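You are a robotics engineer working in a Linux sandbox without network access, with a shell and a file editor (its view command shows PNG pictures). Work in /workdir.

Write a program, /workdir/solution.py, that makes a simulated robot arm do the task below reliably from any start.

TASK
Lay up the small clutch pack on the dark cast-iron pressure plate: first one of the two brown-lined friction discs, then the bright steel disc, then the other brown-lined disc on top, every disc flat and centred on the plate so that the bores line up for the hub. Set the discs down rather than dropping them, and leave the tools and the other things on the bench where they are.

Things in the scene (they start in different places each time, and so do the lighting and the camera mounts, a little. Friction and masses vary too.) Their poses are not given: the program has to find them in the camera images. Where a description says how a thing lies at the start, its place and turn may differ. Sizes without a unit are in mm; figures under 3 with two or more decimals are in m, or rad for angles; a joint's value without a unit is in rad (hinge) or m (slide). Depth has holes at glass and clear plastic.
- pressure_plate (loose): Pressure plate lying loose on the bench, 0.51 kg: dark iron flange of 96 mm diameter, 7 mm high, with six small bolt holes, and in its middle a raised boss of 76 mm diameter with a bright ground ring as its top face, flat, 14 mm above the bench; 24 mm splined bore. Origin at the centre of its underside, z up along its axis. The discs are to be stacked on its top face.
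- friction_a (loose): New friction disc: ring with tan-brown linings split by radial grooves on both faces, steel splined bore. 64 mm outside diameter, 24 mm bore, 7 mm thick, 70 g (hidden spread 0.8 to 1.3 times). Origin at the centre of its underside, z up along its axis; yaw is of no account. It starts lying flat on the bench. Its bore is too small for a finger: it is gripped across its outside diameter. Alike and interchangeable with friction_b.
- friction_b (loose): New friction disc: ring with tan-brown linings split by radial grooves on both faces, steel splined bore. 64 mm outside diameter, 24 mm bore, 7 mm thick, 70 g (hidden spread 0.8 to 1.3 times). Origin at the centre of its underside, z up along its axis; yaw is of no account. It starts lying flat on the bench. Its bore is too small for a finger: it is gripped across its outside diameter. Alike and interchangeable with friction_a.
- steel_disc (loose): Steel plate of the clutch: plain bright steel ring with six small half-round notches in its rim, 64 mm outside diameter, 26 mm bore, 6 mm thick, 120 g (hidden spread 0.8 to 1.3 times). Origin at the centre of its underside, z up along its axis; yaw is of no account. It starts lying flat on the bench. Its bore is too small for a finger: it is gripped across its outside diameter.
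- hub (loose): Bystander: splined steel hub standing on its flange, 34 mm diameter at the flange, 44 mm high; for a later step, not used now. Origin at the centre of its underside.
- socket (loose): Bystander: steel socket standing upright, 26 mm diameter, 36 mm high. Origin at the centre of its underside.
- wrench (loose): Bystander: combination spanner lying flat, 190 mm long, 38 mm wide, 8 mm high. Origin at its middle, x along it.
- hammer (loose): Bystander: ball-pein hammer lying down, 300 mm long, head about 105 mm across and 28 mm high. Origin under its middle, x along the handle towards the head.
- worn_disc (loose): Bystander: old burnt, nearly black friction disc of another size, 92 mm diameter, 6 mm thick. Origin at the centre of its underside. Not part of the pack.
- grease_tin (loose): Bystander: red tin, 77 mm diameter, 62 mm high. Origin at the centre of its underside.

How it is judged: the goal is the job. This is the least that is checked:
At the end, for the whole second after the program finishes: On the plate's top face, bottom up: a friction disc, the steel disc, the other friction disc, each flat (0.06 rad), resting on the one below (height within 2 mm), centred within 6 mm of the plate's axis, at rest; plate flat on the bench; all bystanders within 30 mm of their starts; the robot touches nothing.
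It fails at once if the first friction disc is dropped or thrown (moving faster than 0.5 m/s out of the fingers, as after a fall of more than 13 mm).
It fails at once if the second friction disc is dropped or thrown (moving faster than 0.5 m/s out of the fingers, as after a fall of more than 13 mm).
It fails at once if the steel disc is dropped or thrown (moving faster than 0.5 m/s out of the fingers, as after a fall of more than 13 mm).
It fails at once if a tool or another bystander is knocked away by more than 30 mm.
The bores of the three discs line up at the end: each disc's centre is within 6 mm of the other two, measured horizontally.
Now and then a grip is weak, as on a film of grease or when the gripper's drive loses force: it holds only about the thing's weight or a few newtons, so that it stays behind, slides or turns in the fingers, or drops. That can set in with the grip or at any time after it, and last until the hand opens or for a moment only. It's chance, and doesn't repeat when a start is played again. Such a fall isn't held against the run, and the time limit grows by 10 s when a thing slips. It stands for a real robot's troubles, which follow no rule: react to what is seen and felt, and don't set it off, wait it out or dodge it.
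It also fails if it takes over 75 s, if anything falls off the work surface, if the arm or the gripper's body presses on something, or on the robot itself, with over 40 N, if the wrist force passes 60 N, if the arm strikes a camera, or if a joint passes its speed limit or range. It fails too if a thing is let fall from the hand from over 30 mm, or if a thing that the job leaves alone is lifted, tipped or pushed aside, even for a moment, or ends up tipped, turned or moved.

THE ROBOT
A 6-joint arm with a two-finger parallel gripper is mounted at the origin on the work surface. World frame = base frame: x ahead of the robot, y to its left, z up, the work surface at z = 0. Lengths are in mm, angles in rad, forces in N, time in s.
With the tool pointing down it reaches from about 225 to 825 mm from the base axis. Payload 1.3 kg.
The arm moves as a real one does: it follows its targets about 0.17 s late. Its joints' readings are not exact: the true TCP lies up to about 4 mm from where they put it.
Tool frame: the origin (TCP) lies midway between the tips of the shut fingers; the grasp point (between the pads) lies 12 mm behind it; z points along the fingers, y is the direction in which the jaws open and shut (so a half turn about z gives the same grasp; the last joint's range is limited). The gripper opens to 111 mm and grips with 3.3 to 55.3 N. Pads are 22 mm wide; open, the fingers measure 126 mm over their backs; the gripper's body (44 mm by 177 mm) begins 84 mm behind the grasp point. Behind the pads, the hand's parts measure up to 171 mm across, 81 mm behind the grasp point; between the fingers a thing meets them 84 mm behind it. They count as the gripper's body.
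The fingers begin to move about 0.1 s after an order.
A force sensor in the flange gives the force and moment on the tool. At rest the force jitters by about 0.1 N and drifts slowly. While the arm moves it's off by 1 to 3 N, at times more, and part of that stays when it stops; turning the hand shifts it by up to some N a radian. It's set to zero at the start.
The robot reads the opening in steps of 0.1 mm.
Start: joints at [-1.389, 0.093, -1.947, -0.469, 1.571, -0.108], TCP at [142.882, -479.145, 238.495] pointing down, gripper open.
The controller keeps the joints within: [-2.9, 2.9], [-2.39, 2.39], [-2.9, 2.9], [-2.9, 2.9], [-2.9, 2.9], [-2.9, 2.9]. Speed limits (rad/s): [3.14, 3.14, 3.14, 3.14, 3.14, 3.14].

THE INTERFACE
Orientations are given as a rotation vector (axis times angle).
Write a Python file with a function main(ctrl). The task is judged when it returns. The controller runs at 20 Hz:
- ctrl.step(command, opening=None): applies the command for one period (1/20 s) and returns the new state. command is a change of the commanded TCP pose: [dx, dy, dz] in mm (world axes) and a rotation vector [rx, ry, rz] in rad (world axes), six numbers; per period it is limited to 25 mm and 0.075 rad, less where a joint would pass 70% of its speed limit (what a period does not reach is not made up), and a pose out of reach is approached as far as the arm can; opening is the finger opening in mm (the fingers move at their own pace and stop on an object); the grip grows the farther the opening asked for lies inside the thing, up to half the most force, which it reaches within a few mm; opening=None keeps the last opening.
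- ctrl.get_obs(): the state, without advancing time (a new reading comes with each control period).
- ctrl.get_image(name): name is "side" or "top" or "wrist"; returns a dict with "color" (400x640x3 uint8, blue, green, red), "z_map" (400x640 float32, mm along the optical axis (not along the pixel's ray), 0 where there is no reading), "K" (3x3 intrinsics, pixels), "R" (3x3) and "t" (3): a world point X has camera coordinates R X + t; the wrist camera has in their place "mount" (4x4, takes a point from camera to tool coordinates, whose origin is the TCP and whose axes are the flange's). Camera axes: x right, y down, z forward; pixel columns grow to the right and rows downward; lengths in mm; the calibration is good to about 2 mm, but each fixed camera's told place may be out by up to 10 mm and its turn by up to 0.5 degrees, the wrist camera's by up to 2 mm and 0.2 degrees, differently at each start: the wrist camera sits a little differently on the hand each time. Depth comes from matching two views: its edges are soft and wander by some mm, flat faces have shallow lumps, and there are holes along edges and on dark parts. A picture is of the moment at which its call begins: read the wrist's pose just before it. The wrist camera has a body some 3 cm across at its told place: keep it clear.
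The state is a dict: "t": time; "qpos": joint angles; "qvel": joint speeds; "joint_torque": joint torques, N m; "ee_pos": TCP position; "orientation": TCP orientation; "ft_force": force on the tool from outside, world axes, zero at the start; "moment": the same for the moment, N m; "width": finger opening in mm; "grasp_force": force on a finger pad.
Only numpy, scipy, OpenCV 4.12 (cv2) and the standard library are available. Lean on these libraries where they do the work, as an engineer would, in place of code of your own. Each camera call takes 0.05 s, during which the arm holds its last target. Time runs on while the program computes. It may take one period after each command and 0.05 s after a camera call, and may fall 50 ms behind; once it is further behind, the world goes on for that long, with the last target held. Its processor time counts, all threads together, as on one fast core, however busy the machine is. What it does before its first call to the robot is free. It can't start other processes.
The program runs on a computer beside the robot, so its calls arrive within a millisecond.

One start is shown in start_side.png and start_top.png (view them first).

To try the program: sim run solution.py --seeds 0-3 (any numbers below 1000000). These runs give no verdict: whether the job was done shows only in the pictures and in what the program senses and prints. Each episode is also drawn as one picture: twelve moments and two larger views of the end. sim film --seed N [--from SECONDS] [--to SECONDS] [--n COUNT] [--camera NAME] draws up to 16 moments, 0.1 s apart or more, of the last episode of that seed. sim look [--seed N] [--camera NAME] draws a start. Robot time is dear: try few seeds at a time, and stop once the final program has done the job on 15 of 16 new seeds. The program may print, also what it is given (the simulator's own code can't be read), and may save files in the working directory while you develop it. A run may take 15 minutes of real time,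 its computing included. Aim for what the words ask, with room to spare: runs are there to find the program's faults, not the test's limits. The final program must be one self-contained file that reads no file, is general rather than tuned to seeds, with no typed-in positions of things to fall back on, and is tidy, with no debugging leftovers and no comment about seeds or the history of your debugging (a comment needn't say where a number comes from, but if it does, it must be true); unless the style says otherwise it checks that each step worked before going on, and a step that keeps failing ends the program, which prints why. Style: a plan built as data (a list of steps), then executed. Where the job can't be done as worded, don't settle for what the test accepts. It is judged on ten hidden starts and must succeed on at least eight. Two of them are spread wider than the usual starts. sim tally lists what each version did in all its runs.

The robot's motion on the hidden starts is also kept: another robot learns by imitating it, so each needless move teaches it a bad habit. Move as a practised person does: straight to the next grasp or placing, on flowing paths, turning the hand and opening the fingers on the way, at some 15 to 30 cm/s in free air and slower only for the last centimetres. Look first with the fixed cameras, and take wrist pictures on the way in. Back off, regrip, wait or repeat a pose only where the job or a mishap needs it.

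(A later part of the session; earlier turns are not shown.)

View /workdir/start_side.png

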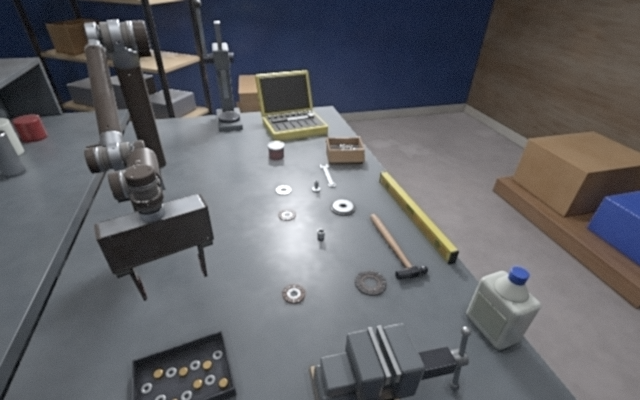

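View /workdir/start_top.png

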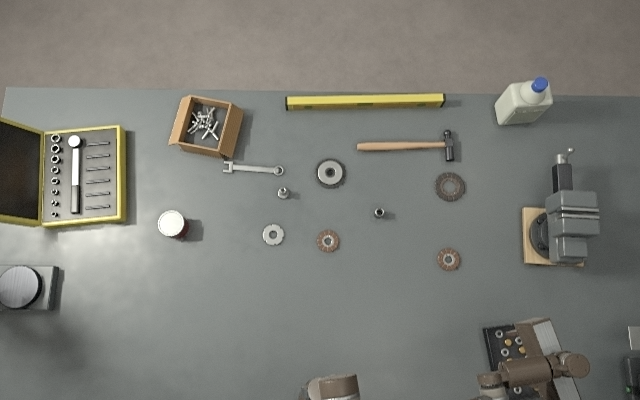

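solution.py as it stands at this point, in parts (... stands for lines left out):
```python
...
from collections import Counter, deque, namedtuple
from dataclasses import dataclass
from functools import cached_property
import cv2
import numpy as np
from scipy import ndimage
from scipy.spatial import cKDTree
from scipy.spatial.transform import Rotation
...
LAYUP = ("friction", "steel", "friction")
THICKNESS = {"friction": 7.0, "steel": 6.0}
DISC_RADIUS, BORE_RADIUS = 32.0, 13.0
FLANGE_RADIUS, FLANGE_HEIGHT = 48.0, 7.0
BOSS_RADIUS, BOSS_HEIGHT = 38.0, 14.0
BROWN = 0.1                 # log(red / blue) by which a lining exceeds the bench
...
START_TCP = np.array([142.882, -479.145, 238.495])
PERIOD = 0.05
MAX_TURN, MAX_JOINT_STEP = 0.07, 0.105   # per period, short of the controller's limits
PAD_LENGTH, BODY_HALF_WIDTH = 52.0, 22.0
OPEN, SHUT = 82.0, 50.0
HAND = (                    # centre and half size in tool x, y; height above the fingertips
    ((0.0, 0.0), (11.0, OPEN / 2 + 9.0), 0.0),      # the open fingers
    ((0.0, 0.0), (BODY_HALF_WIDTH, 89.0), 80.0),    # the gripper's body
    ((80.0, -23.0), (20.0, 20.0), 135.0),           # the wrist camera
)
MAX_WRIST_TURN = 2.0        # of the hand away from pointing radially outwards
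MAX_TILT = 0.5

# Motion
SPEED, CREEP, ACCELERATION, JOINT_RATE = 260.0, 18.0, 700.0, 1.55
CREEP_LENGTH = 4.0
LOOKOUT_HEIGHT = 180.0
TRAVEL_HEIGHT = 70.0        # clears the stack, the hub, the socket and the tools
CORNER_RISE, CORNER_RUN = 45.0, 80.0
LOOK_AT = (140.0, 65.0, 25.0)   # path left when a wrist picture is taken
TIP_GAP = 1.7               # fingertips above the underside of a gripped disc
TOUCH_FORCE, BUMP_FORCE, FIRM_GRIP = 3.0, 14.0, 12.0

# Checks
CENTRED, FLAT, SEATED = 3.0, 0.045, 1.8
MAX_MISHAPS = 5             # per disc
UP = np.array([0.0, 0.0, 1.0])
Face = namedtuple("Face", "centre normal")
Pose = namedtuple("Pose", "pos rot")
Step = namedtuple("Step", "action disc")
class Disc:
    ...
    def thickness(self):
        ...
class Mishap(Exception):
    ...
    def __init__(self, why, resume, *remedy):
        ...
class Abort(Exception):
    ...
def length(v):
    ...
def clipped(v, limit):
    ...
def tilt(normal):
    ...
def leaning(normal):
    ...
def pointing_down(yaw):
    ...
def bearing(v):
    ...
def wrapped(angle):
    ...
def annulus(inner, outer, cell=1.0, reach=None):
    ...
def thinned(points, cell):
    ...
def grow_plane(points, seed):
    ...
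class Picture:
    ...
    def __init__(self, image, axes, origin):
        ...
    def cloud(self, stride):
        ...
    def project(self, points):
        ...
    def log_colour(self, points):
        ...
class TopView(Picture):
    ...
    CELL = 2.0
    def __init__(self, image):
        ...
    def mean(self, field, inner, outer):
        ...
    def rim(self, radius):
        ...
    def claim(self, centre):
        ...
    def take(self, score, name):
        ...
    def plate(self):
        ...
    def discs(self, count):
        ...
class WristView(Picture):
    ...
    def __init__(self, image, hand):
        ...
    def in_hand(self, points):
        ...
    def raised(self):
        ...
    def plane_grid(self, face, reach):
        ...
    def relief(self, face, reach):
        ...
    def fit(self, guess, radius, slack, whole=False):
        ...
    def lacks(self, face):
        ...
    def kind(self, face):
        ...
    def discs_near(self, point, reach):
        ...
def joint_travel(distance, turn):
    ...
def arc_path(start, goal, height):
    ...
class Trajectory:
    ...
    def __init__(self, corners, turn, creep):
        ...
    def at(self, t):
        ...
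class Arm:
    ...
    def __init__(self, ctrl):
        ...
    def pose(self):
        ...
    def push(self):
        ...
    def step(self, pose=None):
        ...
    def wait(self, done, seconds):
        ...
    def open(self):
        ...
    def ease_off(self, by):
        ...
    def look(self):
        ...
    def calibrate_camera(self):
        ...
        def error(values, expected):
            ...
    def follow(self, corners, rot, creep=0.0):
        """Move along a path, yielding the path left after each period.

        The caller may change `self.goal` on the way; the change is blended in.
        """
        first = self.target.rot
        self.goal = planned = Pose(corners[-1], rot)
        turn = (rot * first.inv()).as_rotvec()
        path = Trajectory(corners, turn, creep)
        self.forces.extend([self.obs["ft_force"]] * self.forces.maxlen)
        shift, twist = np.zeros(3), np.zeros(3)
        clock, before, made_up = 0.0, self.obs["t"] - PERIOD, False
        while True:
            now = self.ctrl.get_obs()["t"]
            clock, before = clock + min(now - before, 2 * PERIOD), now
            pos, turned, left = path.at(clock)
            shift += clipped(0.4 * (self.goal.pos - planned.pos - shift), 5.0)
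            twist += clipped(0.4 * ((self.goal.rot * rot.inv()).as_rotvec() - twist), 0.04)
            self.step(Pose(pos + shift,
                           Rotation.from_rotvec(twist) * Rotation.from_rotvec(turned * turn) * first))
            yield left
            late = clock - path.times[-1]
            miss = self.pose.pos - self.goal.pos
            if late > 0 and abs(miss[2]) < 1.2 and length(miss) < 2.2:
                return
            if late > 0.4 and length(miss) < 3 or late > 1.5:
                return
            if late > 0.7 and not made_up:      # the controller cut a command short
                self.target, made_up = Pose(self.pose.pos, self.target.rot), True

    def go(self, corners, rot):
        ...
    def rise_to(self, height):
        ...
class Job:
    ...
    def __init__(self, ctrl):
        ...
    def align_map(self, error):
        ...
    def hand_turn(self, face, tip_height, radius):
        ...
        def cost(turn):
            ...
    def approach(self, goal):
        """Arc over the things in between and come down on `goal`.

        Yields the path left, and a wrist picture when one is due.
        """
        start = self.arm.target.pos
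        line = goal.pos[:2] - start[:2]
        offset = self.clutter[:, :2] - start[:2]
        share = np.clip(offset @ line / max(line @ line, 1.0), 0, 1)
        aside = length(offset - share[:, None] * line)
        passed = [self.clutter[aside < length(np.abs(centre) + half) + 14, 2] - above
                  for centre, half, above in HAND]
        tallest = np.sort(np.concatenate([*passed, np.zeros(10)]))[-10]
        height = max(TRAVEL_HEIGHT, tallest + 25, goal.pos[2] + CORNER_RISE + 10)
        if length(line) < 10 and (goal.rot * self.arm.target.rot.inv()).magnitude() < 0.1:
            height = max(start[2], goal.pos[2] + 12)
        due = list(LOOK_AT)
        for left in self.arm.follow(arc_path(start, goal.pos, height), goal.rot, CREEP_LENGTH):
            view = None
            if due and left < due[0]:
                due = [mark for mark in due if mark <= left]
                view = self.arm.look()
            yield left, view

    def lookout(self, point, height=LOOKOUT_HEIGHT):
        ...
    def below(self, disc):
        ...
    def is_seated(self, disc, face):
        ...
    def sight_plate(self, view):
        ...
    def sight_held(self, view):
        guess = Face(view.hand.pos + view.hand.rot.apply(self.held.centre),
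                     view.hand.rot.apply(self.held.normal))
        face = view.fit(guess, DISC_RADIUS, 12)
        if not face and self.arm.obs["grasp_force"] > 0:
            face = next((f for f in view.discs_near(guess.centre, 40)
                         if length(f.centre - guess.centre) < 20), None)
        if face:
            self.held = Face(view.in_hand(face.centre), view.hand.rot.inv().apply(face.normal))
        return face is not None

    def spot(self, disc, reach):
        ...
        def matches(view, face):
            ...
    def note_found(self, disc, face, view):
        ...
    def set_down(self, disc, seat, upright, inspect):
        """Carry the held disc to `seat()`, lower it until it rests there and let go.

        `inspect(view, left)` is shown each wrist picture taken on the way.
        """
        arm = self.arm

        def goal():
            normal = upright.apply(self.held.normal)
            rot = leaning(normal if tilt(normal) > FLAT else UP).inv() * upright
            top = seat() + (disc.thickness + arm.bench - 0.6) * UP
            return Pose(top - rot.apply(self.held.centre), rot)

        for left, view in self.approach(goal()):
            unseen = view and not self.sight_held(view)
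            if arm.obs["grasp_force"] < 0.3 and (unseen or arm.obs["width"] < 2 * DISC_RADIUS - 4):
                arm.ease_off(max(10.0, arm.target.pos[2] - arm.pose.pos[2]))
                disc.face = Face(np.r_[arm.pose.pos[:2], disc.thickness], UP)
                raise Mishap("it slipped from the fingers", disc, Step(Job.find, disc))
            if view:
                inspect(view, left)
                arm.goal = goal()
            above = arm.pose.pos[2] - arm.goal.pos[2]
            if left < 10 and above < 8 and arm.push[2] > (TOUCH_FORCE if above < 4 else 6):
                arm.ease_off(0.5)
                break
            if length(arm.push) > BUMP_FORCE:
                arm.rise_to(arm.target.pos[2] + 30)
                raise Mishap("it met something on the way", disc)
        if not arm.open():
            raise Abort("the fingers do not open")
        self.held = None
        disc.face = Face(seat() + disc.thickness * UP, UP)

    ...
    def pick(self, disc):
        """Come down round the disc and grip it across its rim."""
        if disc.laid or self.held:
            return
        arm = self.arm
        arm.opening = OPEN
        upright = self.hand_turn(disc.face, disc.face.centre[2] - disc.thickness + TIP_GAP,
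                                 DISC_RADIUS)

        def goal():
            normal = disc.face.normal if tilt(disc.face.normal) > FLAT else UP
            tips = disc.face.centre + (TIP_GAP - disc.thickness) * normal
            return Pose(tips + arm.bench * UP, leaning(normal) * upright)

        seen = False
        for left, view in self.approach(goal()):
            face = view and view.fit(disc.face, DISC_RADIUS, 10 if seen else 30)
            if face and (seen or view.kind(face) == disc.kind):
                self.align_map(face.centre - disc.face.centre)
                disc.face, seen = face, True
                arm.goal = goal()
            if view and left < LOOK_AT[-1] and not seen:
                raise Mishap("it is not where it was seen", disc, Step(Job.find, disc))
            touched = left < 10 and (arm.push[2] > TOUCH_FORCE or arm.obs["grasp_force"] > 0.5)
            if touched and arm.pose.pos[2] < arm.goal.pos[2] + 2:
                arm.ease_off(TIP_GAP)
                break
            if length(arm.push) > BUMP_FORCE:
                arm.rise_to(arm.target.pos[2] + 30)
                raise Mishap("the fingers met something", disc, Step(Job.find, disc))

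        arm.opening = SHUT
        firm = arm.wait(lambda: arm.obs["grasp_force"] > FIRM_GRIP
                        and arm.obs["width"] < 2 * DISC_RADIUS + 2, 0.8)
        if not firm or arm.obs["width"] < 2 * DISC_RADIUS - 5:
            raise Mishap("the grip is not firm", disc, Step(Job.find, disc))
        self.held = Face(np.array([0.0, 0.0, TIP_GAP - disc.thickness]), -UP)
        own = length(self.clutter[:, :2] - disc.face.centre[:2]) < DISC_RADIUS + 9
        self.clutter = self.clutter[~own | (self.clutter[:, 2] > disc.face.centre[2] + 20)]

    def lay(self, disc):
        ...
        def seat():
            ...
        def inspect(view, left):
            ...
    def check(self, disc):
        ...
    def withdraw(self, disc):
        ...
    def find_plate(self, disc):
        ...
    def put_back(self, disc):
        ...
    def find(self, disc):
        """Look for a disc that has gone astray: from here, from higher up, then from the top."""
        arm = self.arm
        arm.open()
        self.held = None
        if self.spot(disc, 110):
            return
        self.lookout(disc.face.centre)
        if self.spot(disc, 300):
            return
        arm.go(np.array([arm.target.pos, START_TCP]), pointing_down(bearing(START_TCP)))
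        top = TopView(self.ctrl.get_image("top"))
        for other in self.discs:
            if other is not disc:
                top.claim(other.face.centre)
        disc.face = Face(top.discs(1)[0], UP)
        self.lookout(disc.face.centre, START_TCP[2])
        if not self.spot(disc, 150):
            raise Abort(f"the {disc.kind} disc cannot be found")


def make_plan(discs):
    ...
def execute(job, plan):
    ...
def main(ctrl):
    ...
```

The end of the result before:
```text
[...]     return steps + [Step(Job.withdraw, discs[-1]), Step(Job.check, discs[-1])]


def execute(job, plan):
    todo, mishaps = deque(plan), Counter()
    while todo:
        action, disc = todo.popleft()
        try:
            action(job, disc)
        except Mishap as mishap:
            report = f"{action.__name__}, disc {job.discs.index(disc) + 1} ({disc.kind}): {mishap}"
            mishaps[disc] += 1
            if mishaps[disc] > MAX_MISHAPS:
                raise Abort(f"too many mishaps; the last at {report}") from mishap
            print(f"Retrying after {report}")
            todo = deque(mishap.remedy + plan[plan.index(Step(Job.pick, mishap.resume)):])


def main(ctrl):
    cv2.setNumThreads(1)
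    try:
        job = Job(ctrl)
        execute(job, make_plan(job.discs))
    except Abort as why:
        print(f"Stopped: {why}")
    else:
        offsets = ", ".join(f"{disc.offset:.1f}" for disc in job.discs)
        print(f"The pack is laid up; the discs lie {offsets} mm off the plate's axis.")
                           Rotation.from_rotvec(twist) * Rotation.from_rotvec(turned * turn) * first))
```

```bash
cd /workdir; cat > dev/dev.py <<'E'
import pickle,sys,numpy as np
np.set_printoptions(precision=0,suppress=True,linewidth=200)
for k in sys.argv[1:]:
    L,I=pickle.load(open(f'dev/run_{k}.pkl','rb'))
    P=np.array([o['ee_pos'] for p,op,o in L]);op=[l[1] for l in L]
    for i in range(1,len(L)):
        if op[i]==50 and op[i-1]!=50 and P[i,2]<10:
            out=[]
            for seg in (P[i::-1],P[i:]):
                d=np.linalg.norm(seg[:,:2]-P[i,:2],axis=1);h=seg[:,2]-P[i,2]+1.7
                out.append(np.array([np.interp(z,np.maximum.accumulate(h[:60]),d[:60]) for z in (10,28,36,44,62)]))
            print(k,'sideways at tip heights 10,28,36,44,62: down',out[0],'up',out[1])
E
python dev/dev.py 2 3 4 5 7
```

```text
2 sideways at tip heights 10,28,36,44,62: down [4. 5. 5. 5. 5.] up [ 4.  6.  6.  7. 29.]
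2 sideways at tip heights 10,28,36,44,62: down [ 2.  8. 10. 12. 46.] up [3. 2. 2. 2. 8.]
2 sideways at tip heights 10,28,36,44,62: down [ 2.  6.  8. 10. 42.] up [2. 2. 2. 2. 9.]
3 sideways at tip heights 10,28,36,44,62: down [ 2.  2.  2.  4. 12.] up [ 4.  5.  5.  5. 43.]
3 sideways at tip heights 10,28,36,44,62: down [ 1.  2.  5. 11. 29.] up [ 4.  5.  5.  6. 16.]
3 sideways at tip heights 10,28,36,44,62: down [ 2.  4.  5. 10. 24.] up [4. 3. 2. 3. 5.]
4 sideways at tip heights 10,28,36,44,62: down [3. 5. 5. 4. 3.] up [ 4.  5.  5.  6. 30.]
4 sideways at tip heights 10,28,36,44,62: down [ 1.  3.  5.  7. 27.] up [ 4.  3.  3.  4. 14.]
4 sideways at tip heights 10,28,36,44,62: down [ 2.  3.  5.  9. 32.] up [ 4.  6.  6.  7. 20.]
5 sideways at tip heights 10,28,36,44,62: down [3. 4. 3. 4. 4.] up [ 4.  5.  5.  6. 43.]
5 sideways at tip heights 10,28,36,44,62: down [ 1.  3.  4.  6. 25.] up [ 4.  4.  4.  5. 13.]
5 sideways at tip heights 10,28,36,44,62: down [ 1.  3.  3.  9. 48.] up [ 4.  6.  6.  7. 20.]
7 sideways at tip heights 10,28,36,44,62: down [4. 5. 5. 5. 5.] up [ 4.  5.  6.  7. 28.]
7 sideways at tip heights 10,28,36,44,62: down [ 3.  8. 10. 13. 43.] up [3. 2. 2. 2. 8.]
7 sideways at tip heights 10,28,36,44,62: down [ 2.  1.  3. 10. 28.] up [ 4.  6.  6.  7. 11.]
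```

```bash
cd /workdir; python - <<'E'
exec(open('dev/ed.py').read())
rep("TRAVEL_HEIGHT = 70.0        # clears the stack, the hub, the socket and the tools","TRAVEL_HEIGHT = 82.0        # clears the pack, the hub, the socket and the tools\nHEADROOM = 38.0             # over anything taller")
rep("tallest + 25","tallest + HEADROOM")
rep("view.fit(guess, DISC_RADIUS, 12)","view.fit(guess, DISC_RADIUS, 12, whole=True)")
rep("arm.go(np.array([arm.target.pos, START_TCP]), pointing_down(bearing(START_TCP)))","self.lookout(START_TCP, START_TCP[2])       # out of the top camera's way")
rep('''        arm = self.arm
        arm.open()
''','''        self.arm.open()
''')
rep('''            self.step(Pose(pos + shift,
                           Rotation.from_rotvec(twist) * Rotation.from_rotvec(turned * turn) * first))
''','''            along = Rotation.from_rotvec(turned * turn) * first
            self.step(Pose(pos + shift, Rotation.from_rotvec(twist) * along))
''')
save()
E
sed -n 358,548p solution.py; cat solution.py dev/tail.py > dev/logged.py; rm dev/run_[0-6].pkl; for i in 0 1 2 3 4 5 6; do touch dev/run_$i.pkl; done; sim run dev/logged.py --seeds 15-16
```

```text
# ------------------------------------------------------------------ motion

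def joint_travel(distance, turn):
    """About the most that a joint moves for this much travel and rotation of the hand."""
    return np.maximum(distance / 225 + 2.2 * length(turn[..., :2]),
                      distance / 350 + np.abs(turn[..., 2]))


def arc_path(start, goal, height):
    """Points up from `start`, across at `height` and straight down to `goal`, corners rounded."""
    over_start, over_goal = np.r_[start[:2], max(height, start[2])], np.r_[goal[:2], height]
    run = (over_goal - over_start) / 2
    run = clipped(run, CORNER_RUN)
    rise = min(CORNER_RISE, over_start[2] - start[2]) * UP
    fall = min(CORNER_RISE, height - goal[2]) * UP
    t = np.linspace(0, 1, 25)[:, None]
    corners = [(1 - t) ** 2 * a + 2 * t * (1 - t) * b + t ** 2 * c
               for a, b, c in ((over_start - rise, over_start, over_start + run),
                               (over_goal - run, over_goal, over_goal - fall))]
    return np.vstack([start, *corners, goal])


class Trajectory:
    """A path timed within the speed limits, with the hand turning along its high part."""

    def __init__(self, corners, turn, creep):
        along = np.r_[0, np.cumsum(length(np.diff(corners, axis=0)))]
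        total = max(along[-1], 1e-3)
        s = np.linspace(0, total, int(total) + 5)
        ds = s[1]
        self.points = np.stack([np.interp(s, along, c) for c in corners.T], -1)
        self.left = total - s
        z = self.points[:, 2]
        high = z >= min(z.max() - 15, max(z[-1] + 40, TRAVEL_HEIGHT - 15))
        share = np.cumsum(high) / high.sum()
        self.turned = share * share * (3 - 2 * share)

        smooth = ndimage.gaussian_filter1d(np.gradient(self.points, ds, axis=0), 4, axis=0)
        bend = length(np.gradient(smooth, ds, axis=0))
        speed = np.minimum(SPEED, np.sqrt(ACCELERATION / (bend + 1e-9)))
        turning = np.outer(np.gradient(self.turned, ds), turn)
        speed = np.minimum(speed, JOINT_RATE / joint_travel(1.0, 1.2 * turning))
        speed = np.minimum(speed, CREEP + 7 * s)    # ease away from the start
        speed[self.left <= creep] = CREEP
        gain = 2 * ACCELERATION * s
        squared = np.minimum.accumulate(speed ** 2 - gain) + gain
        gain = ACCELERATION * self.left     # braking is half as brisk
        squared = np.minimum.accumulate((squared - gain)[::-1])[::-1] + gain
        speed = np.sqrt(squared)
        self.times = np.r_[0, np.cumsum(2 * ds / (speed[1:] + speed[:-1]))]

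    def at(self, t):
        """Position, share of the turn made and path left at time t."""
        *pos, turned, left = (np.interp(t, self.times, v)
                              for v in (*self.points.T, self.turned, self.left))
        return np.array(pos), turned, left


class Arm:
    """Keeps the commanded pose and the recent forces, and follows trajectories."""

    def __init__(self, ctrl):
        self.ctrl = ctrl
        self.obs = ctrl.get_obs()
        self.target = Pose(START_TCP, pointing_down(self.obs["qpos"][0] - self.obs["qpos"][5]))
        self.goal = self.target
        self.opening = None
        self.forces = deque([self.obs["ft_force"]] * 10, maxlen=10)
        self.camera_shift = np.zeros(3)
        self.bench = 0.0

    @property
    def pose(self):
        return Pose(self.obs["ee_pos"], Rotation.from_rotvec(self.obs["orientation"]))

    @property
    def push(self):
        """The force that has just come up, free of the sensor's drift."""
        return self.forces[-1] - np.median(list(self.forces)[:6], axis=0)

    def step(self, pose=None):
        pose = pose or self.target
        shift = pose.pos - self.target.pos
        turn = (pose.rot * self.target.rot.inv()).as_rotvec()
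        excess = max(1.0, joint_travel(length(shift), turn) / MAX_JOINT_STEP,
                     length(turn) / MAX_TURN)
        shift, turn = shift / excess, turn / excess
        self.target = Pose(self.target.pos + shift, Rotation.from_rotvec(turn) * self.target.rot)
        self.obs = self.ctrl.step(np.r_[shift, turn], self.opening)
        self.forces.append(self.obs["ft_force"])

    def wait(self, done, seconds):
        for _ in range(round(seconds / PERIOD)):
            if done():
                return True
            self.step()
        return done()

    def open(self):
        self.opening = OPEN
        return self.wait(lambda: self.obs["width"] > OPEN - 5, 1.5)

    def ease_off(self, by):
        """Stop pressing: hold the height reached, plus `by`."""
        self.step(Pose(np.r_[self.target.pos[:2], self.pose.pos[2] + by], self.target.rot))

    def look(self):
        self.obs = self.ctrl.get_obs()
        image = dict(self.ctrl.get_image("wrist"))
        image["mount"] = image["mount"].copy()
        image["mount"][:3, 3] += self.camera_shift
        view = WristView(image, self.pose)
        self.bench = view.bench
        return view

    def calibrate_camera(self):
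        """Correct the wrist camera's place from what it sees of the gripper's body and pads."""
        view = self.look()
        x, y, z = view.in_hand(view.cloud(1)).T
        half = self.obs["width"] / 2

        def error(values, expected):
            return np.median(values) - expected if len(values) > 20 else 0.0

        dx = error(x[(np.abs(z + 110) < 4) & (np.abs(y) < 40)], BODY_HALF_WIDTH)
        middle = np.abs(x - dx) < 7
        dy = np.mean([error(y[middle & (np.abs(z + 28) < 18) & (np.abs(y - side) < 5)], side)
                      for side in (-half, half)])
        pad_ends = middle & (np.abs(np.abs(y - dy) - half - 1.45) < 0.55)
        dz = error(z[pad_ends & (np.abs(z + PAD_LENGTH) < 6)], -PAD_LENGTH)
        self.camera_shift -= np.clip([dx, dy, dz], -3.5, 3.5)

    def follow(self, corners, rot, creep=0.0):
        """Move along a path, yielding the path left after each period.

        The caller may change `self.goal` on the way; the change is blended in.
        """
        first = self.target.rot
        self.goal = planned = Pose(corners[-1], rot)
        turn = (rot * first.inv()).as_rotvec()
        path = Trajectory(corners, turn, creep)
        self.forces.extend([self.obs["ft_force"]] * self.forces.maxlen)
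        shift, twist = np.zeros(3), np.zeros(3)
        clock, before, made_up = 0.0, self.obs["t"] - PERIOD, False
        while True:
            now = self.ctrl.get_obs()["t"]
            clock, before = clock + min(now - before, 2 * PERIOD), now
            pos, turned, left = path.at(clock)
            shift += clipped(0.4 * (self.goal.pos - planned.pos - shift), 5.0)
            twist += clipped(0.4 * ((self.goal.rot * rot.inv()).as_rotvec() - twist), 0.04)
            along = Rotation.from_rotvec(turned * turn) * first
            self.step(Pose(pos + shift, Rotation.from_rotvec(twist) * along))
            yield left
            late = clock - path.times[-1]
            miss = self.pose.pos - self.goal.pos
            if late > 0 and abs(miss[2]) < 1.2 and length(miss) < 2.2:
                return
            if late > 0.4 and length(miss) < 3 or late > 1.5:
                return
            if late > 0.7 and not made_up:      # the controller cut a command short
                self.target, made_up = Pose(self.pose.pos, self.target.rot), True

    def go(self, corners, rot):
        for _ in self.follow(corners, rot):
            pass

    def rise_to(self, height):
        start = self.target.pos
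        if start[2] < height:
            self.go(np.array([start, np.r_[start[:2], height]]), self.target.rot)


# ----------------------------------------------------------------- the job

class Job:
    """What is known about the bench, and the steps of the plan."""

    def __init__(self, ctrl):
        self.ctrl, self.arm = ctrl, Arm(ctrl)
        top = TopView(ctrl.get_image("top"))
        self.arm.calibrate_camera()
        self.boss = Face(np.r_[top.plate()[:2], BOSS_HEIGHT], UP)
        steel, *friction = top.discs(len(LAYUP))
        # The first disc is fetched from the start pose, the last one from the plate.
        friction.sort(key=lambda c: length(c - START_TCP) - length(c - self.boss.centre))
        found = {"steel": [steel], "friction": friction}
        self.discs, seat = [], BOSS_HEIGHT
        for kind in LAYUP:
            centre = np.r_[found[kind].pop(0)[:2], THICKNESS[kind]]
            self.discs.append(Disc(kind, seat, Face(centre, UP), centre))
            seat += THICKNESS[kind]
seed 15: ran (20.71 s, 0.06 s of it while the program computed)
  peaks (forces smoothed over 0.04 s; joint_speed as a share of its limit): {'wrist_N': 3.4, 'joint_speed': 0.2}
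  printed:
    3.7 pick f err [ 0.  -0.1  0.1] w 62.9 F 28 cam [-1.2  0.1  1.3] q6 0.38 z 1.4
    6.4 lay f err [0.5 0.1 0.6] held (array([ 0.2, -0.5, -5. ]), 0.002, True) q6 0.84 Fmin 28 maxpush 3.2
    6.4 check f off [-0.3 -0.6 -0.4] tilt 0.003 boss [578.7 147.2  14. ]
    10.3 pick s err [ 0.3 -0.3  0.4] w 62.5 F 28 cam [-1.2  0.1  1.3] q6 0.08 z 2.0
    14.0 lay s err [1.  0.1 0.9] held (array([ 0.3, -0.7, -3.9]), 0.002, True) q6 0.84 Fmin 28 maxpush 3.9
    14.0 check s off [ 0.7 -0.5 -0.1] tilt 0.003 boss [578.8 147.1  14. ]
    16.2 pick f err [ 0.3 -0.3  0.2] w 62.9 F 28 cam [-1.2  0.1  1.3] q6 1.07 z 1.5
    18.4 lay f err [0.4 0.4 0.6] held (array([-0.2, -0.6, -5. ]), 0.002, True) q6 0.84 Fmin 28 maxpush 4.3
    18.4 check f off [-0.1  0.6 -0.3] tilt 0.003 boss [578.8 146.9  13.9]
    19.4 check f off [-0.2  0.1 -0.4] tilt 0.004 boss [578.8 147.4  13.9]
    The pack is laid up; the discs lie 0.7, 0.9, 0.3 mm off the plate's axis.
    log 10 gaps []
seed 16: ran (20.24 s, 0.09 s of it while the program computed)
  peaks (forces smoothed over 0.04 s; joint_speed as a share of its limit): {'wrist_N': 2.73, 'joint_speed': 0.3}
  printed:
    3.5 pick f err [ 0.1 -0.1  0.2] w 62.9 F 28 cam [ 0.2 -1.2  1.3] q6 0.60 z 1.5
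    6.5 lay f err [0.4 0.1 0.4] held (array([-0.3,  0. , -5. ]), 0.005, True) q6 1.10 Fmin 28 maxpush 3.1
    6.5 check f off [ 0.1 -0.2 -0.5] tilt 0.002 boss [477.7 -31.8  14. ]
    9.7 pick s err [-0.   0.2  0.2] w 62.6 F 28 cam [ 0.2 -1.2  1.3] q6 0.25 z 1.7
    12.5 lay s err [ 0.5 -1.2  0.5] held (array([ 0.2, -0.3, -4. ]), 0.006, True) q6 -0.15 Fmin 28 maxpush 3.6
    12.5 check s off [ 0.3 -1.  -0.1] tilt 0.006 boss [477.6 -31.5  13.9]
    15.1 pick f err [ 0.  -0.   0.2] w 62.9 F 28 cam [ 0.2 -1.2  1.3] q6 -0.04 z 1.4
    17.8 lay f err [ 0.5 -0.3  0.5] held (array([ 0.6,  0.4, -5.1]), 0.007, True) q6 -0.14 Fmin 28 maxpush 2.2
    17.8 check f off [ 0.6  0.6 -0.4] tilt 0.007 boss [477.7 -31.4  13.9]
    18.9 check f off [ 0.8  1.1 -0.3] tilt 0.006 boss [477.4 -31.7  13.9]
    The pack is laid up; the discs lie 0.2, 1.0, 1.3 mm off the plate's axis.
    log 9 gaps []
seed 15 drawn, picture: /workdir/pics/film_21_15.png
seed 16 drawn, picture: /workdir/pics/film_21_16.png
2 run
```

```bash
cd /workdir; python - <<'E'
exec(open('dev/ed.py').read())
rep('''        if not arm.open():
''','''        if arm.pose.pos[2] - arm.goal.pos[2] > 8:
            raise Mishap("it did not come down on its seat", disc)
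        if not arm.open():
''')
save()
import numpy as np,solution as S
e=np.empty((0,3));print(S.thinned(e,2).shape,S.cKDTree(e).query_ball_point(e,3.5,return_length=True),S.pointing_down(1).inv().apply(e).shape,S.length(e[:,:2]))
print(S.Trajectory(np.array([[1.,2,3],[1,2,3.]]),np.zeros(3),4).times, S.Trajectory(S.arc_path(np.array([500.,0,3]),np.array([500.,0,3]),82),np.array([0,0,1.]),4).times[-1])
E
sim run solution.py --seeds 100-107
```

```text
(0, 3) [] (0, 3) []
[0.00000000e+00 1.38888889e-05 2.77777778e-05 4.16666667e-05
 5.55555556e-05] 2.298757529365269
seed 100: ran (25.0 s, 0.05 s of it while the program computed)
  peaks (forces smoothed over 0.04 s; joint_speed as a share of its limit): {'wrist_N': 2.75, 'joint_speed': 0.22}
  printed:
    The pack is laid up; the discs lie 0.6, 1.8, 1.1 mm off the plate's axis.
seed 101: ran (19.35 s, 0.05 s of it while the program computed)
  peaks (forces smoothed over 0.04 s; joint_speed as a share of its limit): {'wrist_N': 3.36, 'joint_speed': 0.29}
  printed:
    The pack is laid up; the discs lie 1.0, 0.7, 0.3 mm off the plate's axis.
seed 102: ran (21.18 s, 0.08 s of it while the program computed)
  peaks (forces smoothed over 0.04 s; joint_speed as a share of its limit): {'wrist_N': 3.08, 'joint_speed': 0.36}
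  printed:
    The pack is laid up; the discs lie 1.1, 2.2, 0.6 mm off the plate's axis.
seed 103: ran (18.96 s, 0.06 s of it while the program computed)
  peaks (forces smoothed over 0.04 s; joint_speed as a share of its limit): {'wrist_N': 2.76, 'joint_speed': 0.19}
  printed:
    The pack is laid up; the discs lie 1.0, 1.3, 0.5 mm off the plate's axis.
seed 104: ran (22.1 s)
  peaks (forces smoothed over 0.04 s; joint_speed as a share of its limit): {'wrist_N': 2.92, 'joint_speed': 0.21}
  printed:
    The pack is laid up; the discs lie 1.3, 0.5, 1.3 mm off the plate's axis.
seed 105: ran (21.32 s, 0.07 s of it while the program computed)
  peaks (forces smoothed over 0.04 s; joint_speed as a share of its limit): {'wrist_N': 3.0, 'joint_speed': 0.3}
  printed:
    The pack is laid up; the discs lie 0.4, 0.7, 0.1 mm off the plate's axis.
seed 106: ran (21.4 s, 0.05 s of it while the program computed)
  peaks (forces smoothed over 0.04 s; joint_speed as a share of its limit): {'wrist_N': 3.12, 'joint_speed': 0.21}
  printed:
    The pack is laid up; the discs lie 0.8, 1.5, 1.0 mm off the plate's axis.
seed 107: ran (19.35 s)
  peaks (forces smoothed over 0.04 s; joint_speed as a share of its limit): {'wrist_N': 3.12, 'joint_speed': 0.29}
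  printed:
    The pack is laid up; the discs lie 0.7, 0.2, 0.4 mm off the plate's axis.
seed 100 drawn, picture: /workdir/pics/film_29_100.png
seed 101 drawn, picture: /workdir/pics/film_29_101.png
seed 102 drawn, picture: /workdir/pics/film_29_102.png
seed 103 drawn, picture: /workdir/pics/film_29_103.png
seed 104 drawn, picture: /workdir/pics/film_29_104.png
seed 105 drawn, picture: /workdir/pics/film_29_105.png
seed 106 drawn, picture: /workdir/pics/film_29_106.png
seed 107 drawn, picture: /workdir/pics/film_29_107.png
8 run
```

```bash
cd /workdir; sim run solution.py --seeds 108-115; sim tally | tail -3; python -c "
import cv2,numpy as np,glob
T=[]
for s in range(100,116):
    im=cv2.imread(sorted(glob.glob(f'pics/film_*_{s}.png'))[-1]);a=im[800:1020,220:440];b=cv2.resize(im[720:1000,660:1160],(393,220));t=np.hstack([a,b]);cv2.putText(t,str(s),(3,16),0,.6,(0,255,255),2);T.append(t)
T+=[T[0]*0]*2
cv2.imwrite('dev/a.png',np.vstack([np.hstack(T[i:i+3]) for i in range(0,18,3)]))"
```

View /workdir/dev/a.png

```text
seed 108: ran (22.39 s, 0.09 s of it while the program computed)
  peaks (forces smoothed over 0.04 s; joint_speed as a share of its limit): {'wrist_N': 2.9, 'joint_speed': 0.24}
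  printed:
    The pack is laid up; the discs lie 0.8, 1.4, 0.8 mm off the plate's axis.
seed 109: ran (22.3 s, 0.05 s of it while the program computed)
  peaks (forces smoothed over 0.04 s; joint_speed as a share of its limit): {'wrist_N': 2.98, 'joint_speed': 0.24}
  printed:
    The pack is laid up; the discs lie 1.1, 1.5, 0.5 mm off the plate's axis.
seed 110: ran (19.07 s, 0.07 s of it while the program computed)
  peaks (forces smoothed over 0.04 s; joint_speed as a share of its limit): {'wrist_N': 3.49, 'joint_speed': 0.27}
  printed:
    The pack is laid up; the discs lie 0.9, 1.1, 1.0 mm off the plate's axis.
seed 111: ran (23.22 s, 0.17 s of it while the program computed)
  peaks (forces smoothed over 0.04 s; joint_speed as a share of its limit): {'wrist_N': 2.81, 'joint_speed': 0.4}
  printed:
    The pack is laid up; the discs lie 0.9, 0.6, 1.0 mm off the plate's axis.
seed 112: ran (19.66 s, 0.06 s of it while the program computed)
  peaks (forces smoothed over 0.04 s; joint_speed as a share of its limit): {'wrist_N': 2.84, 'joint_speed': 0.24}
  printed:
    The pack is laid up; the discs lie 0.4, 1.6, 0.7 mm off the plate's axis.
seed 113: ran (19.05 s)
  peaks (forces smoothed over 0.04 s; joint_speed as a share of its limit): {'wrist_N': 2.98, 'joint_speed': 0.21}
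  printed:
    The pack is laid up; the discs lie 0.4, 0.6, 1.1 mm off the plate's axis.
seed 114: ran (20.47 s, 0.12 s of it while the program computed)
  peaks (forces smoothed over 0.04 s; joint_speed as a share of its limit): {'wrist_N': 3.27, 'joint_speed': 0.42}
  printed:
    The pack is laid up; the discs lie 0.1, 0.7, 1.2 mm off the plate's axis.
seed 115: ran (20.32 s, 0.17 s of it while the program computed)
  peaks (forces smoothed over 0.04 s; joint_speed as a share of its limit): {'wrist_N': 2.85, 'joint_speed': 0.31}
  printed:
    The pack is laid up; the discs lie 1.1, 1.7, 1.1 mm off the plate's axis.
seed 108 drawn, picture: /workdir/pics/film_37_108.png
seed 109 drawn, picture: /workdir/pics/film_37_109.png
seed 110 drawn, picture: /workdir/pics/film_37_110.png
seed 111 drawn, picture: /workdir/pics/film_37_111.png
seed 112 drawn, picture: /workdir/pics/film_37_112.png
seed 113 drawn, picture: /workdir/pics/film_37_113.png
seed 114 drawn, picture: /workdir/pics/film_37_114.png
seed 115 drawn, picture: /workdir/pics/film_37_115.png
8 run
version 8, dev/inj2_run.py: 1 runs, on seeds 5; peak wrist force 4 N, highest fall 54 mm, largest shift of a thing to be left alone 0 mm
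version 9, dev/logged.py: 2 runs, on seeds 15-16; peak wrist force 3 N, highest fall 0 mm, largest shift of a thing to be left alone 0 mm
version 10, solution.py as it stands: 16 runs, on seeds 100-115; peak wrist force 4 N, highest fall 0 mm, largest shift of a thing to be left alone 0 mm
```

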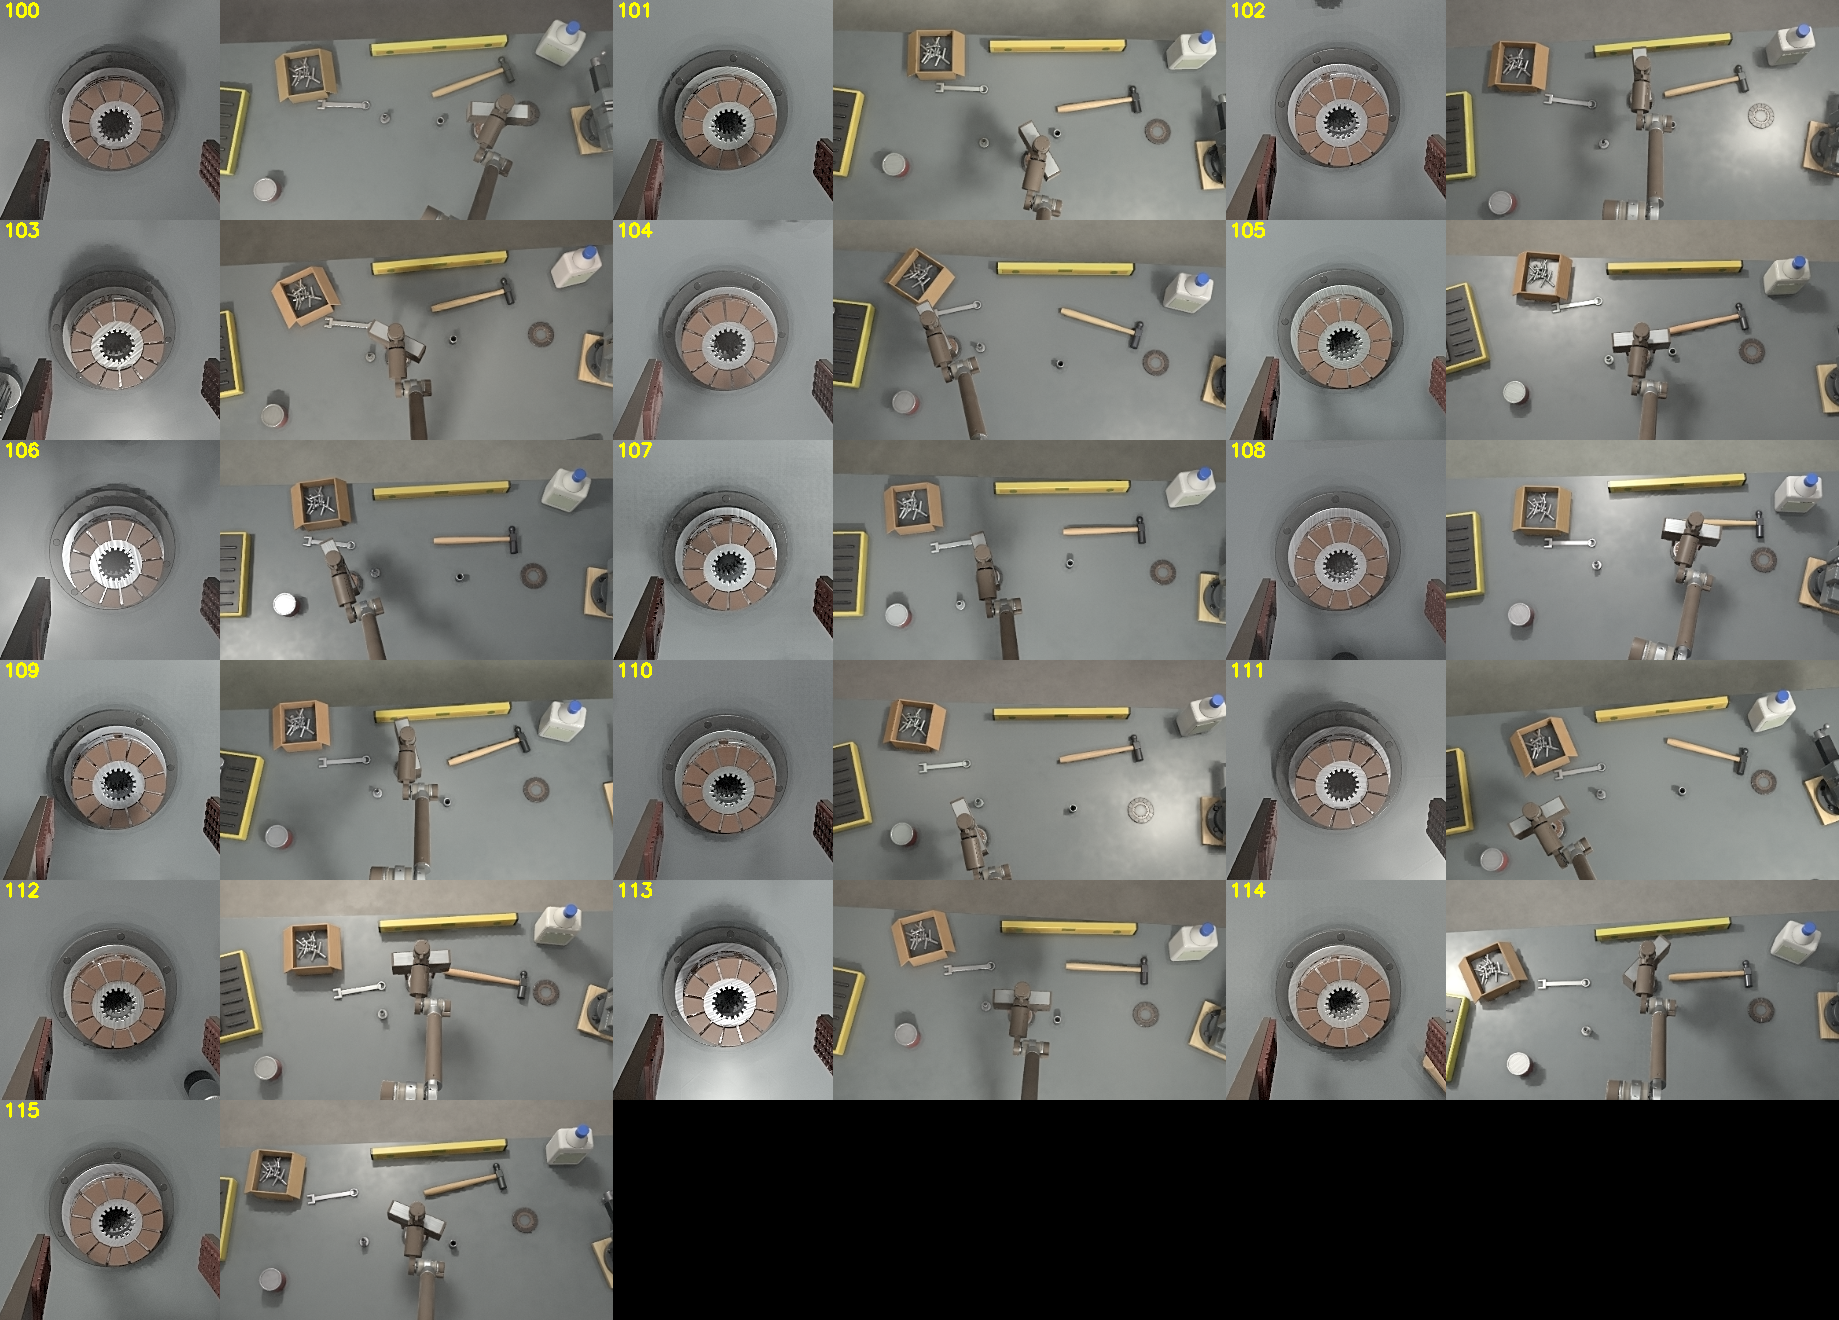

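```bash
cd /workdir; cat > dev/mock.py <<'E'
import sys;sys.path.insert(0,'.')
from solution import *
import pickle
d=pickle.load(open('dev/cap_0.pkl','rb'))
class C:
    def __init__(s): s.o=dict(d['obs']);s.o['ee_pos']=START_TCP.copy();s.r=pointing_down(-1.281);s.o['orientation']=s.r.as_rotvec();s.worst=0
    def get_obs(s): return dict(s.o)
    def get_image(s,n): s.o['t']+=.05;return d[n]
    def step(s,c,op=None):
        assert np.isfinite(c).all() and length(c[:3])<=25 and length(c[3:])<=.075
        s.r=Rotation.from_rotvec(c[3:])*s.r;s.o.update(t=s.o['t']+.05,ee_pos=s.o['ee_pos']+c[:3],orientation=s.r.as_rotvec())
        if op: s.o.update(width=max(op,63.),grasp_force=28. if op<63 else 0.)
        s.worst=max(s.worst,abs(wrapped(bearing(s.r.apply([1,0,0.]))-bearing(s.o['ee_pos']))))
        return dict(s.o)
c=C();j=Job(c);k=j.discs[0]
for a in (Job.pick,Job.find,Job.find_plate,Job.lay,Job.put_back,Job.check,Job.withdraw):
    j.held=Face(np.array([0,0,-5.]),-UP) if a in(Job.lay,Job.put_back) else None
    j.arm.opening=SHUT if j.held else OPEN
    try: a(j,k);r='ok'
    except (Mishap,Abort) as e: r=repr(e)
    print(a.__name__,r,c.o['ee_pos'].round(),'t %.1f'%c.o['t'],'wrist %.2f'%c.worst)
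main(C())
E
python dev/mock.py; rm -rf __pycache__; sim tally | tail -1
```

```text
pick Mishap('it is not where it was seen') [ 588. -216.   32.] t 3.1 wrist 1.00
find Abort('the friction disc cannot be found') [ 574. -153.  238.] t 10.4 wrist 1.09
find_plate ok [397. 202. 180.] t 12.6 wrist 1.65
lay Mishap('the plate is not where it was seen') [422. 142.  37.] t 13.6 wrist 1.65
put_back ok [ 588. -216.    4.] t 16.3 wrist 1.65
check Mishap('it does not lie true on the pack') [ 588. -216.    4.] t 16.4 wrist 1.65
withdraw ok [ 588. -216.   69.] t 17.1 wrist 1.65
Retrying after pick, disc 1 (friction): it is not where it was seen
Stopped: the friction disc cannot be found
version 10, solution.py as it stands: 16 runs, on seeds 100-115; peak wrist force 4 N, highest fall 0 mm, largest shift of a thing to be left alone 0 mm
```

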